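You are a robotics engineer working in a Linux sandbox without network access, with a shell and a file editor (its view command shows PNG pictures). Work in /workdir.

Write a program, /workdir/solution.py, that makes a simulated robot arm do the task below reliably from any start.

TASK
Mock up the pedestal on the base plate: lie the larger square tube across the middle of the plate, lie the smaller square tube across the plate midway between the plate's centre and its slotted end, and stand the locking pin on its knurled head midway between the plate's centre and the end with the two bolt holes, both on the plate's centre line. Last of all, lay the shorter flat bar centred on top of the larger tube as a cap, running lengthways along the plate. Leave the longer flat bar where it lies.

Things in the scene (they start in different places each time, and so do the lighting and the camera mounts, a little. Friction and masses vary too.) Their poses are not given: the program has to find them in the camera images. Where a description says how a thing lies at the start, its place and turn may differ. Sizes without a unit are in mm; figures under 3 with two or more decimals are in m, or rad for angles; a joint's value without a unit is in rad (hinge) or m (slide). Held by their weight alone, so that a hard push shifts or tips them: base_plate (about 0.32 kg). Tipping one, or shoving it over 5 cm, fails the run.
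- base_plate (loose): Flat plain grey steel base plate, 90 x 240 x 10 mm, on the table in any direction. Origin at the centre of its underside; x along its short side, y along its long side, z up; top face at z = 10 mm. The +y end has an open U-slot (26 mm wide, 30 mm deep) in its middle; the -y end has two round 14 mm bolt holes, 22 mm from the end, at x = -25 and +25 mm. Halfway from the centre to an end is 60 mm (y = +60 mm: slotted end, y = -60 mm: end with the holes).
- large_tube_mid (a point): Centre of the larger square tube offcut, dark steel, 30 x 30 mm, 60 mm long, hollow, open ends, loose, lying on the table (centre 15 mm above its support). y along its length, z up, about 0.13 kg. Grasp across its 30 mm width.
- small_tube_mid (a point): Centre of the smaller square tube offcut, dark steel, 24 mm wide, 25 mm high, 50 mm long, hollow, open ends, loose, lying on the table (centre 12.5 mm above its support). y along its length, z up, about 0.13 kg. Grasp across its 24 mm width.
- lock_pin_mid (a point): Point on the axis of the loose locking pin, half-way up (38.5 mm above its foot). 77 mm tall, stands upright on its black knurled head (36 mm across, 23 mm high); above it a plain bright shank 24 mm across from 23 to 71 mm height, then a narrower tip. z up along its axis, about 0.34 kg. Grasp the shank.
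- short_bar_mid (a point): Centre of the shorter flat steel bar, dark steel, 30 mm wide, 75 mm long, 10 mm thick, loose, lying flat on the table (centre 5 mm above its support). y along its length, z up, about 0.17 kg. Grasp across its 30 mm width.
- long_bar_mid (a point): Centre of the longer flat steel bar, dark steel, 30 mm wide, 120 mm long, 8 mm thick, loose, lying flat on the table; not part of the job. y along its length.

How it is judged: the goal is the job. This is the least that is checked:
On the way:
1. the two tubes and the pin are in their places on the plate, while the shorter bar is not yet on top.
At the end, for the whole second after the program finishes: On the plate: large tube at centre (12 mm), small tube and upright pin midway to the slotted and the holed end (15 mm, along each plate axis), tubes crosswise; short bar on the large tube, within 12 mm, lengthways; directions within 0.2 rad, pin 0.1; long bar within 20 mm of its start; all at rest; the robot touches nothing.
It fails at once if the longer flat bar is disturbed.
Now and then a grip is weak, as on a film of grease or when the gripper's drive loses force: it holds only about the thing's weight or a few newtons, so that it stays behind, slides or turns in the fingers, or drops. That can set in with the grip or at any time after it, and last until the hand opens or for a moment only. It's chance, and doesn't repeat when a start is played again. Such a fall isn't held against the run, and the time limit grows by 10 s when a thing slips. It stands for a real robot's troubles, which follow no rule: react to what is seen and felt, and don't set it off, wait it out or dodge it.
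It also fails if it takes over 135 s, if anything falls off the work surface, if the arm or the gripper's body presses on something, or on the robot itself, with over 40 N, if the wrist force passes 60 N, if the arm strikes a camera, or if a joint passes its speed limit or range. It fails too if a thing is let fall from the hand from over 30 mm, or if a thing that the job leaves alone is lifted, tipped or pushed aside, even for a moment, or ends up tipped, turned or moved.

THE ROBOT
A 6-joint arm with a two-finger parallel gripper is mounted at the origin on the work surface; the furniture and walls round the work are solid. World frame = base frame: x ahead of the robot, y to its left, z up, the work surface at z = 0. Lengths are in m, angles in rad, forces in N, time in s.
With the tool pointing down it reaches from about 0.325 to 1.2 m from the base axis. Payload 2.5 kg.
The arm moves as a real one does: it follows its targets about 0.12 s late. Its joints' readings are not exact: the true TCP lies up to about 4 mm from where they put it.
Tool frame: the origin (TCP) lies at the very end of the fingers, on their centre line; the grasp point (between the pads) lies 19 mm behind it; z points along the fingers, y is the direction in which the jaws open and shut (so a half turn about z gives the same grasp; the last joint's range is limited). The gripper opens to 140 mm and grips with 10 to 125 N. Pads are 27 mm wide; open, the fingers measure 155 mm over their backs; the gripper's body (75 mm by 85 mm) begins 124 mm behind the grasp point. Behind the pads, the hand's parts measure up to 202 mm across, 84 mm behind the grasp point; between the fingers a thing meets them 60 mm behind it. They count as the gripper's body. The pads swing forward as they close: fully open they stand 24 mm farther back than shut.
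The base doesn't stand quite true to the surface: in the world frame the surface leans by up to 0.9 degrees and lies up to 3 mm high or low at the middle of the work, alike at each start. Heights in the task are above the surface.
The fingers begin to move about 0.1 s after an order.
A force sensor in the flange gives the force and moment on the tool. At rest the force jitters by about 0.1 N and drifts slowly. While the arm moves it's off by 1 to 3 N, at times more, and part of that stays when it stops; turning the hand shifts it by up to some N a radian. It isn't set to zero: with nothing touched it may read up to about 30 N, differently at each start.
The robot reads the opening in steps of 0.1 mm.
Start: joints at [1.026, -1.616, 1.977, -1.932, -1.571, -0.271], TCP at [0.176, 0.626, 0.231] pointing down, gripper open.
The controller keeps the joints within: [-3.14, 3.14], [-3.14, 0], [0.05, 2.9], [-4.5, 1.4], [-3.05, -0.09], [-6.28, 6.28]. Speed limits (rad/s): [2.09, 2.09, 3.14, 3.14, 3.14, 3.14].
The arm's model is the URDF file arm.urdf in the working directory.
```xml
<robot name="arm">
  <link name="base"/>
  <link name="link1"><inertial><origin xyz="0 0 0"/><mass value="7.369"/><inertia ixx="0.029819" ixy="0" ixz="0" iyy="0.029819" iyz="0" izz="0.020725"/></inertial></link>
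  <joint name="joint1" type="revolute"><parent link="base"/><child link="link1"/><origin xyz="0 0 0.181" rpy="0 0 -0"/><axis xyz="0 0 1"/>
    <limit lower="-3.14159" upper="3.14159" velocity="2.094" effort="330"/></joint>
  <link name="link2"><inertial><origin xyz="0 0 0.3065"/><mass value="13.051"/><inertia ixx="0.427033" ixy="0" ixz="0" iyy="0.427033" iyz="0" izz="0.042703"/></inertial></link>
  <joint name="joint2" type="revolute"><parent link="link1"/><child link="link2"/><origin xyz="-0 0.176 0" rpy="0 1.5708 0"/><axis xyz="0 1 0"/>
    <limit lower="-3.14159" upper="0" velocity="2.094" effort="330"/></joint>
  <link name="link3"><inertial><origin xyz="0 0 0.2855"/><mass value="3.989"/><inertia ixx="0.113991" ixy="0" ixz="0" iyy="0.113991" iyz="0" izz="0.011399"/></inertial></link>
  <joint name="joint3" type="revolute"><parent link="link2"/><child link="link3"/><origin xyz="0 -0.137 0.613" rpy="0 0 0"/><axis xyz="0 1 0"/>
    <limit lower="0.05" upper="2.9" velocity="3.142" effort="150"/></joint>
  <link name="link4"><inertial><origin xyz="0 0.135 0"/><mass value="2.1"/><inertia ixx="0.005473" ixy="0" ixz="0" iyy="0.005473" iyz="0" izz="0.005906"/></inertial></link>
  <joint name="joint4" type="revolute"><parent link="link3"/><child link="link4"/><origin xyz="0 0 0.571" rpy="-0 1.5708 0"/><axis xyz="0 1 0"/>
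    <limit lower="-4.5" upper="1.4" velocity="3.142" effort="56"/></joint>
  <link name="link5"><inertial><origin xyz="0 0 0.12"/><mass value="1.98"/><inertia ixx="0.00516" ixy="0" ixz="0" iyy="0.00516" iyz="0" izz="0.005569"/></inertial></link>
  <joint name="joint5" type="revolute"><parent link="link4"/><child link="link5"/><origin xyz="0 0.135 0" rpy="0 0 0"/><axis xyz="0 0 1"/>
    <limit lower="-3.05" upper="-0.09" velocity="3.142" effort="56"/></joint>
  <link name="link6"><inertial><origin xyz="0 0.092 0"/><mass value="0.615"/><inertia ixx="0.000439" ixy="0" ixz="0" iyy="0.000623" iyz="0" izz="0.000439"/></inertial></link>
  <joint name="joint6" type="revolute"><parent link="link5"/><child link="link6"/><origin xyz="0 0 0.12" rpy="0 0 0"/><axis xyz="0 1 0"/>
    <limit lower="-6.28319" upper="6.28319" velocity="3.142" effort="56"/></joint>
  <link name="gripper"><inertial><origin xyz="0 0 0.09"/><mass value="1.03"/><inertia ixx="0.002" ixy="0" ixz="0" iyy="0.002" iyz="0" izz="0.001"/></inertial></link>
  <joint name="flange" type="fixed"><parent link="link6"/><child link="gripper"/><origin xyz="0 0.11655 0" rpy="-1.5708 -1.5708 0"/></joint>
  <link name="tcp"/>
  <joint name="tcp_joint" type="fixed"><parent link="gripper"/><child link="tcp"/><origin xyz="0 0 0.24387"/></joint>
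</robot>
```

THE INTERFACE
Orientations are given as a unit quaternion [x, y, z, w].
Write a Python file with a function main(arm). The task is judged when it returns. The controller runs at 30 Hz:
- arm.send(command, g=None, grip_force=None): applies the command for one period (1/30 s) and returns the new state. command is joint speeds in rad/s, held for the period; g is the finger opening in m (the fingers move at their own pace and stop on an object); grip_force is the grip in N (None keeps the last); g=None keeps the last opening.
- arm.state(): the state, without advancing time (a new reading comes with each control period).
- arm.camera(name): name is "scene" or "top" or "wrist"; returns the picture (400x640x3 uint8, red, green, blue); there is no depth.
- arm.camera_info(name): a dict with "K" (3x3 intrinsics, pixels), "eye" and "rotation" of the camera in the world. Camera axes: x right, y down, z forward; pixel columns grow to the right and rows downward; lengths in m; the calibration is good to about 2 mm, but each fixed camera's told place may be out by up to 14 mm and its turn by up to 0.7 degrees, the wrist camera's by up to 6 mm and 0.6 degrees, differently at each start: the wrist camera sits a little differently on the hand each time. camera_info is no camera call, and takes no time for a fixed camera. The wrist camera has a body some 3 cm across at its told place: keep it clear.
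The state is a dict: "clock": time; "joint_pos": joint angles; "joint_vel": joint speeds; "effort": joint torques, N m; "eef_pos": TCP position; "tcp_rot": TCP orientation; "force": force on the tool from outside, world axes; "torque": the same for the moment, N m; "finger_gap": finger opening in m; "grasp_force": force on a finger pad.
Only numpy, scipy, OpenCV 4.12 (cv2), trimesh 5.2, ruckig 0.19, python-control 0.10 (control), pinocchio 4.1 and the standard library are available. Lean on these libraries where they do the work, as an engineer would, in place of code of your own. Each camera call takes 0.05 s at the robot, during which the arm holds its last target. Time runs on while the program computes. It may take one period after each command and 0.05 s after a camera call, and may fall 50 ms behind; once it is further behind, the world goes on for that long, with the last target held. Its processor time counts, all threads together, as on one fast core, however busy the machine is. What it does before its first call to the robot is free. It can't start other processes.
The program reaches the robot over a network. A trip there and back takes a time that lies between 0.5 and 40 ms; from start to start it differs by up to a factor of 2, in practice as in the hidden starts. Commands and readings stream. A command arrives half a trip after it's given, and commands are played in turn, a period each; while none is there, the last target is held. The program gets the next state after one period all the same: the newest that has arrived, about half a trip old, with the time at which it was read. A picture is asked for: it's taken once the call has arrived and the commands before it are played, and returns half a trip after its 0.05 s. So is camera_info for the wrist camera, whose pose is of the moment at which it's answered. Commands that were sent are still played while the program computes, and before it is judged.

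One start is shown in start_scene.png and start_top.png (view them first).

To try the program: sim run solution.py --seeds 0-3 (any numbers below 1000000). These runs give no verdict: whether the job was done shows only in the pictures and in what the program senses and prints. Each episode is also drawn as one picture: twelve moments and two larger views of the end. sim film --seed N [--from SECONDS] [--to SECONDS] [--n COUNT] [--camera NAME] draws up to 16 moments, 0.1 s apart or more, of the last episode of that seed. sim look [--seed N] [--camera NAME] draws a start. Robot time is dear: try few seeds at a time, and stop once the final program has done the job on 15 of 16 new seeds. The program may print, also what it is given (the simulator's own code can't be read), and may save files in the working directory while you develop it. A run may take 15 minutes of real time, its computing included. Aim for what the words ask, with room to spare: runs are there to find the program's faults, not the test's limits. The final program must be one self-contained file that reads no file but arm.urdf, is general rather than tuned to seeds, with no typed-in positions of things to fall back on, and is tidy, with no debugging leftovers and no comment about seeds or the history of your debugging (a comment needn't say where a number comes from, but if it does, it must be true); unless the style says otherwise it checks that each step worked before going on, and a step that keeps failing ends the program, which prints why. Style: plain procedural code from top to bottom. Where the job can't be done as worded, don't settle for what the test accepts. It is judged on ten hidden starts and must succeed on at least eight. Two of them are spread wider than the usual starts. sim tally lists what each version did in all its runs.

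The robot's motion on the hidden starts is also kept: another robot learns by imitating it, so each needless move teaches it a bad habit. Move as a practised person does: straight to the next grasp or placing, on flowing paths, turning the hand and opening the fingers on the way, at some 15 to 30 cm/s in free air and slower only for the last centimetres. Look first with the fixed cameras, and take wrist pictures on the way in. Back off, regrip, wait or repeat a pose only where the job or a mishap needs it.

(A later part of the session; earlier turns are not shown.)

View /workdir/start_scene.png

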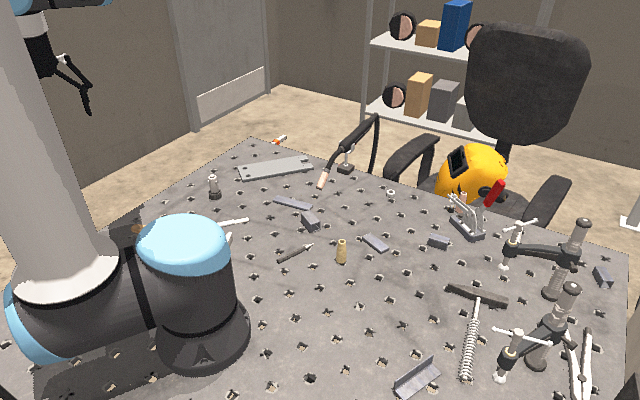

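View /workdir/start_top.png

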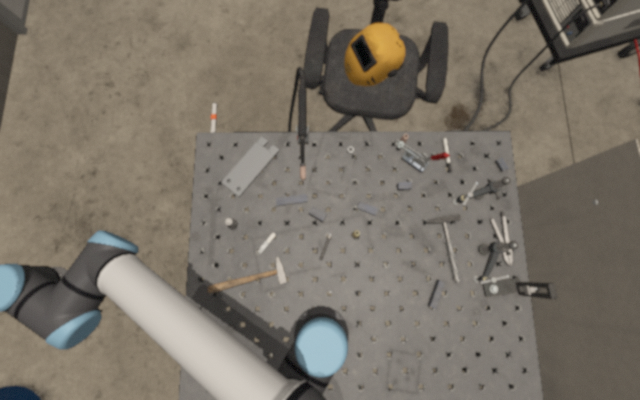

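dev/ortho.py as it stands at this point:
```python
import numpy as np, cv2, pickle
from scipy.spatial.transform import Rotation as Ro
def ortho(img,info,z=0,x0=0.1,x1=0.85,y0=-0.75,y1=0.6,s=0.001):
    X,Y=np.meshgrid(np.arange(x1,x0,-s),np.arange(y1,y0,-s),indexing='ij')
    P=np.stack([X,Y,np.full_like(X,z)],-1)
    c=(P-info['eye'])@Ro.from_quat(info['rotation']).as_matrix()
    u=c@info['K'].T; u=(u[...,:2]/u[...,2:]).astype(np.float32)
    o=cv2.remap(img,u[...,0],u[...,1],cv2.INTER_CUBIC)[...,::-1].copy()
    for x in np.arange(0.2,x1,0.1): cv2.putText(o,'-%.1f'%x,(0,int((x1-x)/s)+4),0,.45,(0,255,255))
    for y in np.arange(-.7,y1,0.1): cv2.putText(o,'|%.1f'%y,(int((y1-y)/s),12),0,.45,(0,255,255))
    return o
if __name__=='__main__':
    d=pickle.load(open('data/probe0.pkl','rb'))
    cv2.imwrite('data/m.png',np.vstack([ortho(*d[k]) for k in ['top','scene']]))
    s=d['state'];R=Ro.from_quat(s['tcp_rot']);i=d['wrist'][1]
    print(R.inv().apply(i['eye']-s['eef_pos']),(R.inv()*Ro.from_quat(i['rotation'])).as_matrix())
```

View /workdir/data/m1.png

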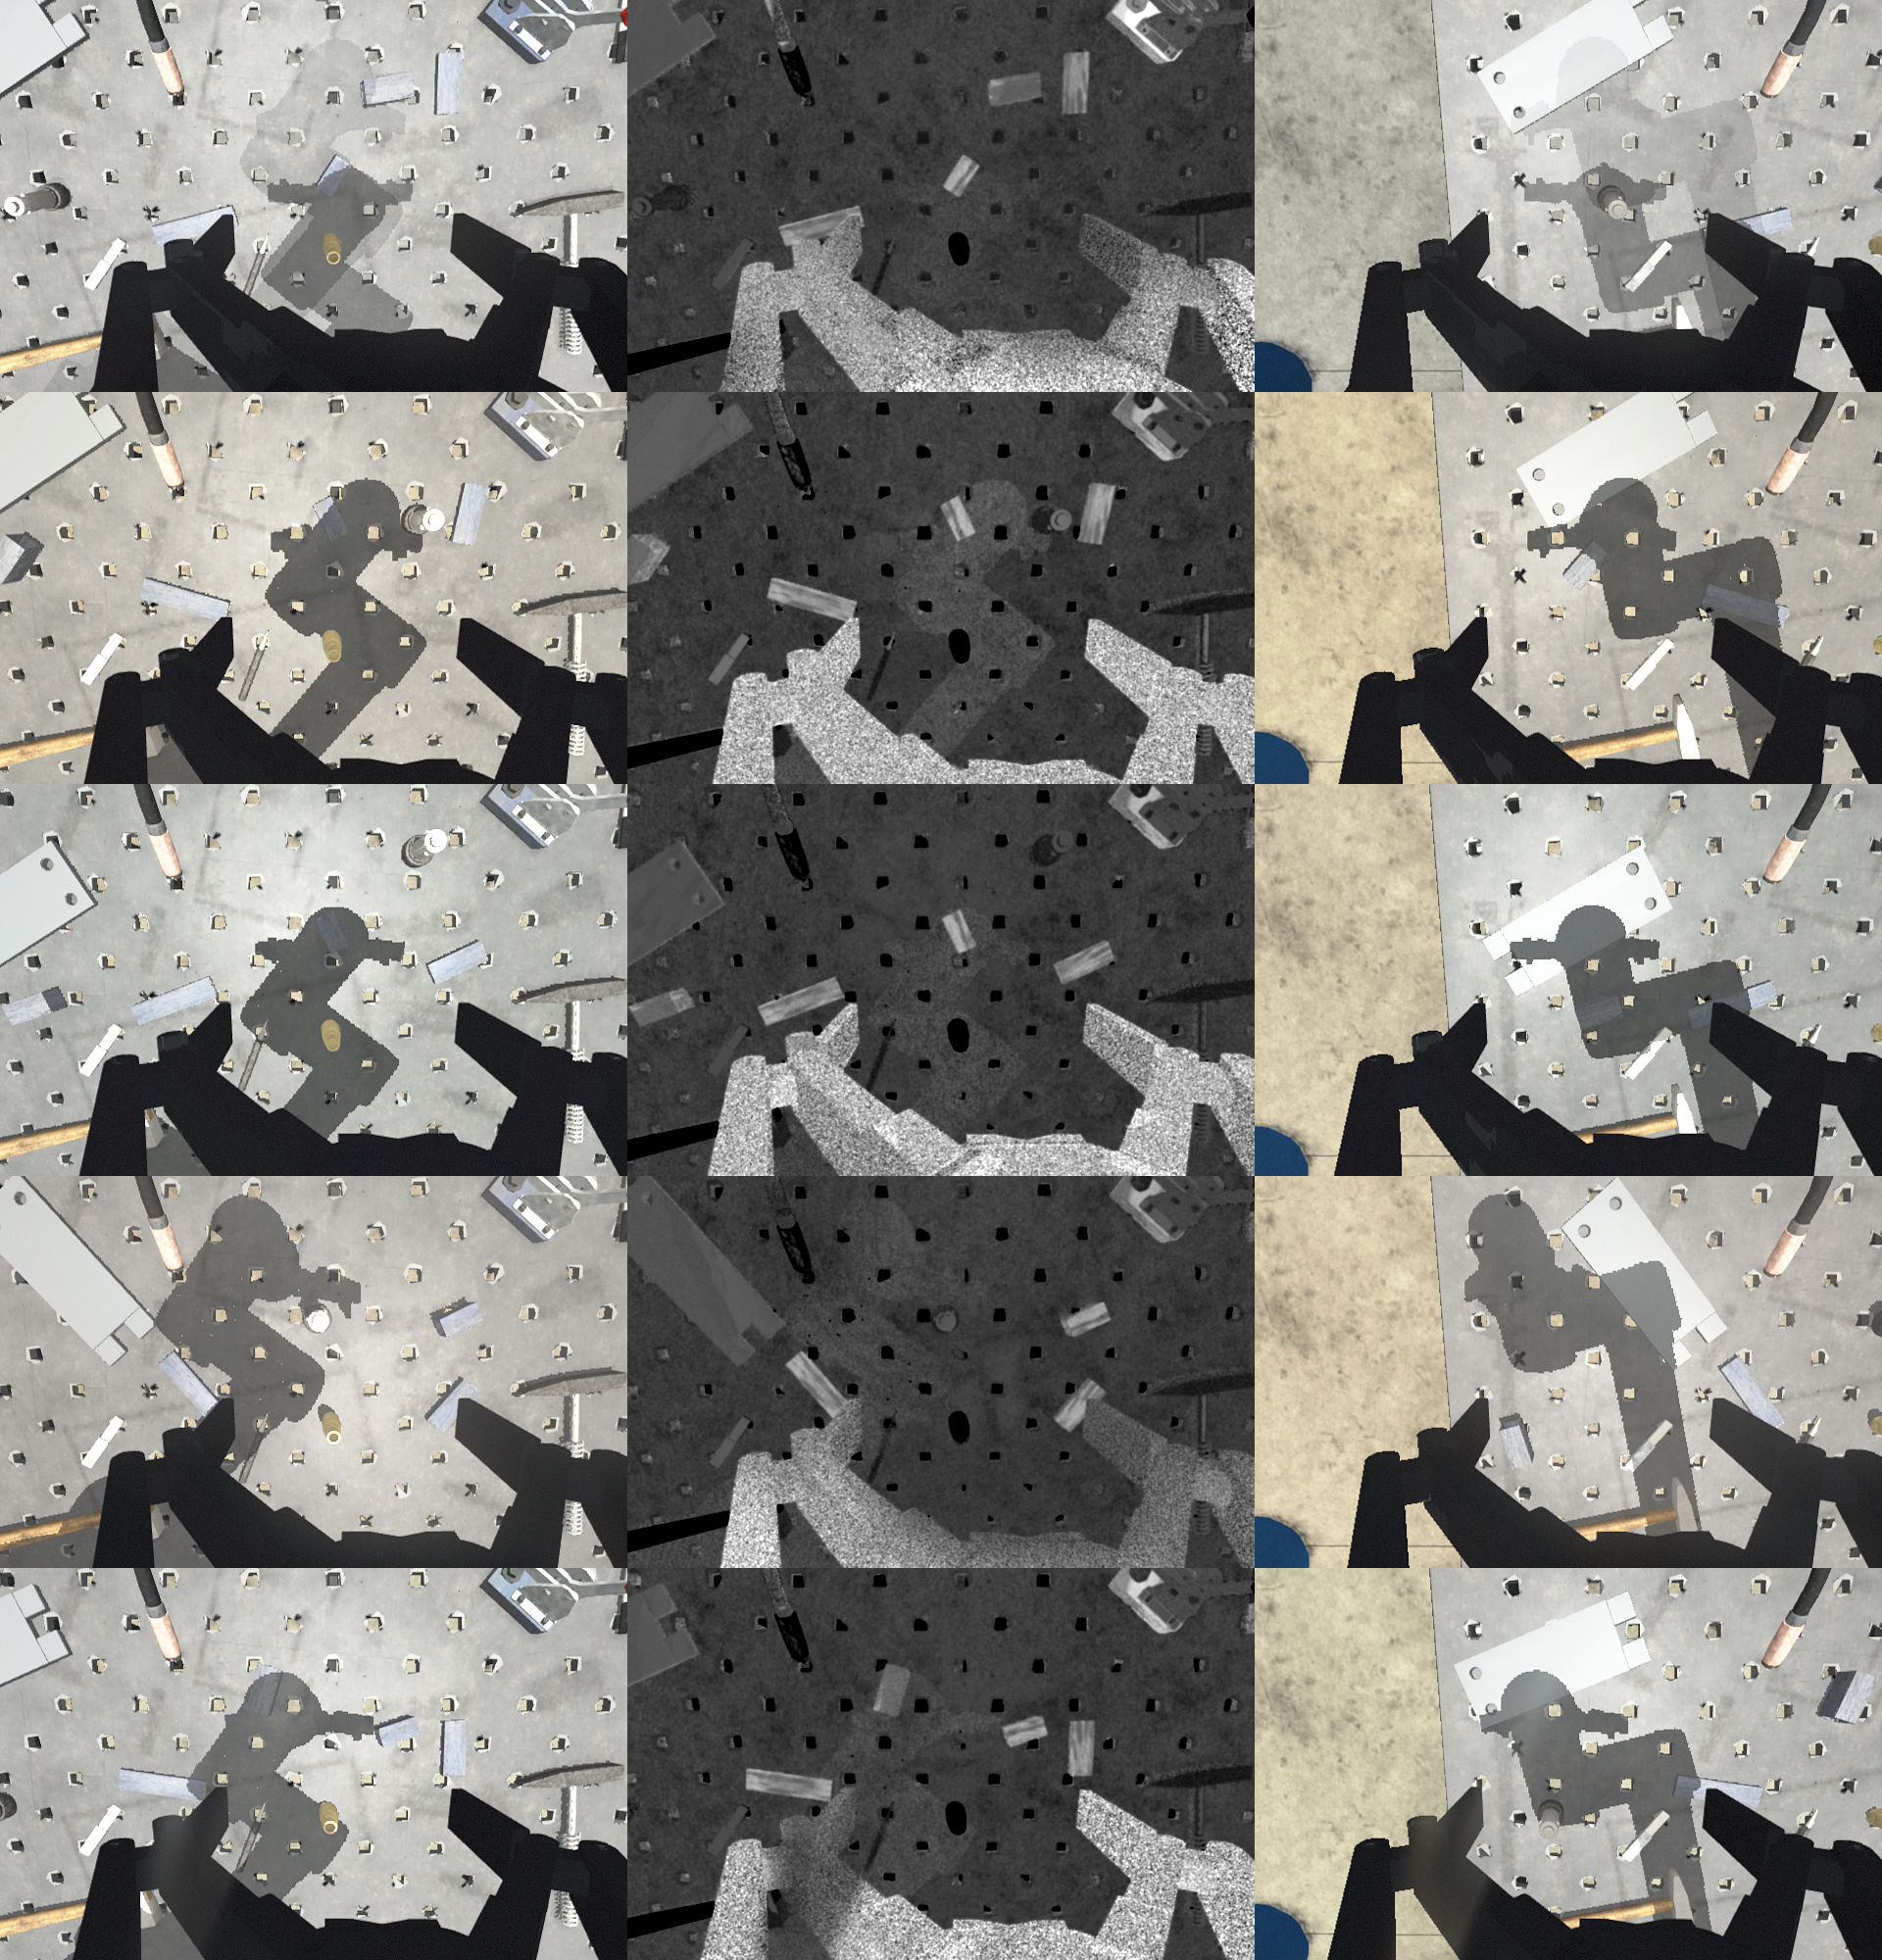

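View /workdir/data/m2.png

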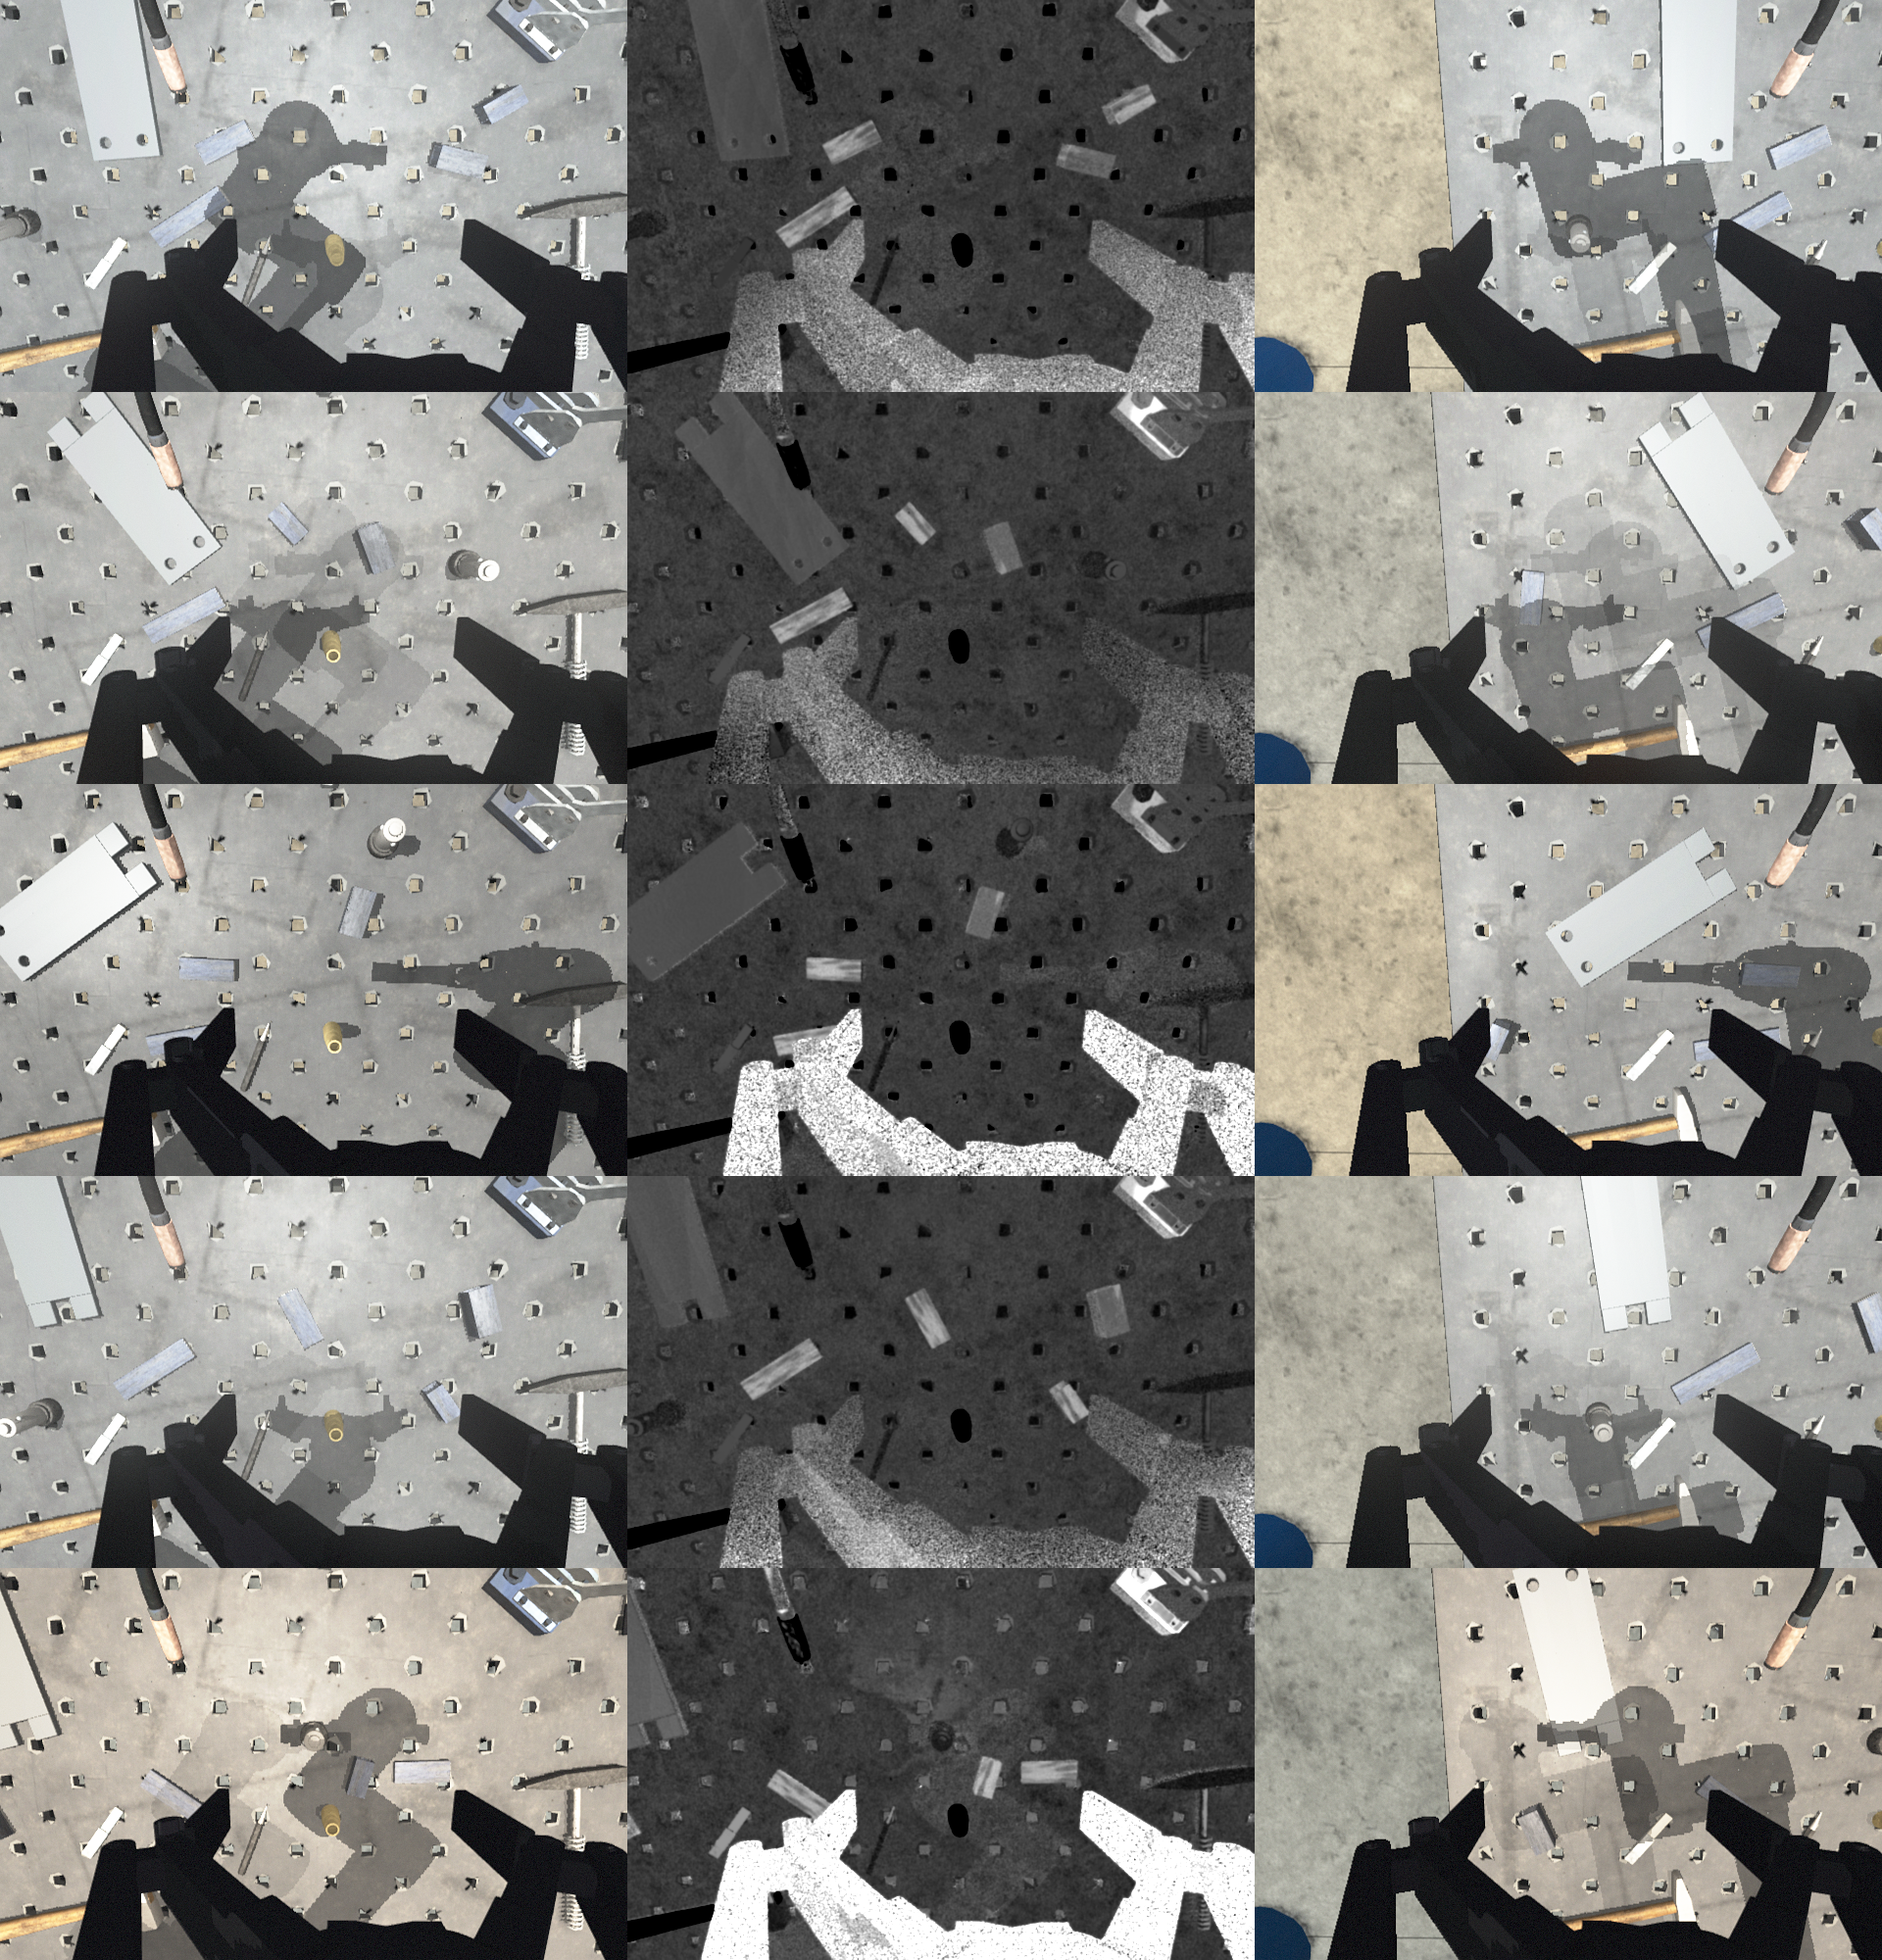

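```bash
cd /workdir; cat > dev/v3.py <<'E'
import sys;sys.path.insert(0,'dev')
from ortho import *
import glob
log,sh=pickle.load(open('data/cal0.pkl','rb'))
# side elevation: warp views on to the vertical plane y=const
def elev(img,info,y,s=0.0005):
    X,Z=np.meshgrid(np.arange(.48,.92,s),np.arange(.26,-.01,-s))
    P=np.stack([X,np.full_like(X,y),Z],-1)
    c=(P-info['eye'])@Ro.from_quat(info['rotation']).as_matrix()
    u=c@info['K'].T; u=(u[...,:2]/u[...,2:]).astype(np.float32)
    o=cv2.remap(img,u[...,0],u[...,1],cv2.INTER_CUBIC)[...,::-1].copy()
    for x in np.arange(.5,.92,.05): cv2.line(o,(int((x-.48)/s),0),(int((x-.48)/s),600),(0,255,255));cv2.putText(o,'%.2f'%x,(int((x-.48)/s),12),0,.45,(0,0,255))
    for z in np.arange(0,.26,.05): cv2.line(o,(0,int((.26-z)/s)),(900,int((.26-z)/s)),(0,255,255));cv2.putText(o,'%.2f'%z,(0,int((.26-z)/s)),0,.45,(0,0,255))
    return o
o=[elev(sh[k][1],sh[k][2],0.082) for k in (0,3,6,8,9,11)]
cv2.imwrite('data/m0.png',np.vstack([np.hstack(o[i:i+2]) for i in (0,2,4)]))
fs=sorted(glob.glob('data/sw_*'));c=[]
for f,k,u,v in [(5,5,362,205),(5,6,35,205),(6,6,435,128),(7,6,432,65),(11,6,483,178),(12,6,398,52),(13,5,352,250),(14,6,322,172),(5,5,235,235),(5,5,475,235),(9,5,235,235),(9,5,475,235)]:
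    im=pickle.load(open(fs[f],'rb'))[1][k][1][...,::-1]
    c.append(cv2.resize(cv2.getRectSubPix(np.ascontiguousarray(im),(80,80),(u,v)),None,fx=5,fy=5,interpolation=cv2.INTER_CUBIC))
cv2.imwrite('data/m1.png',np.vstack([np.hstack(c[i:i+4]) for i in (0,4,8)]))
E
python3 dev/v3.py
```

View /workdir/data/m0.png

View /workdir/data/m1.png

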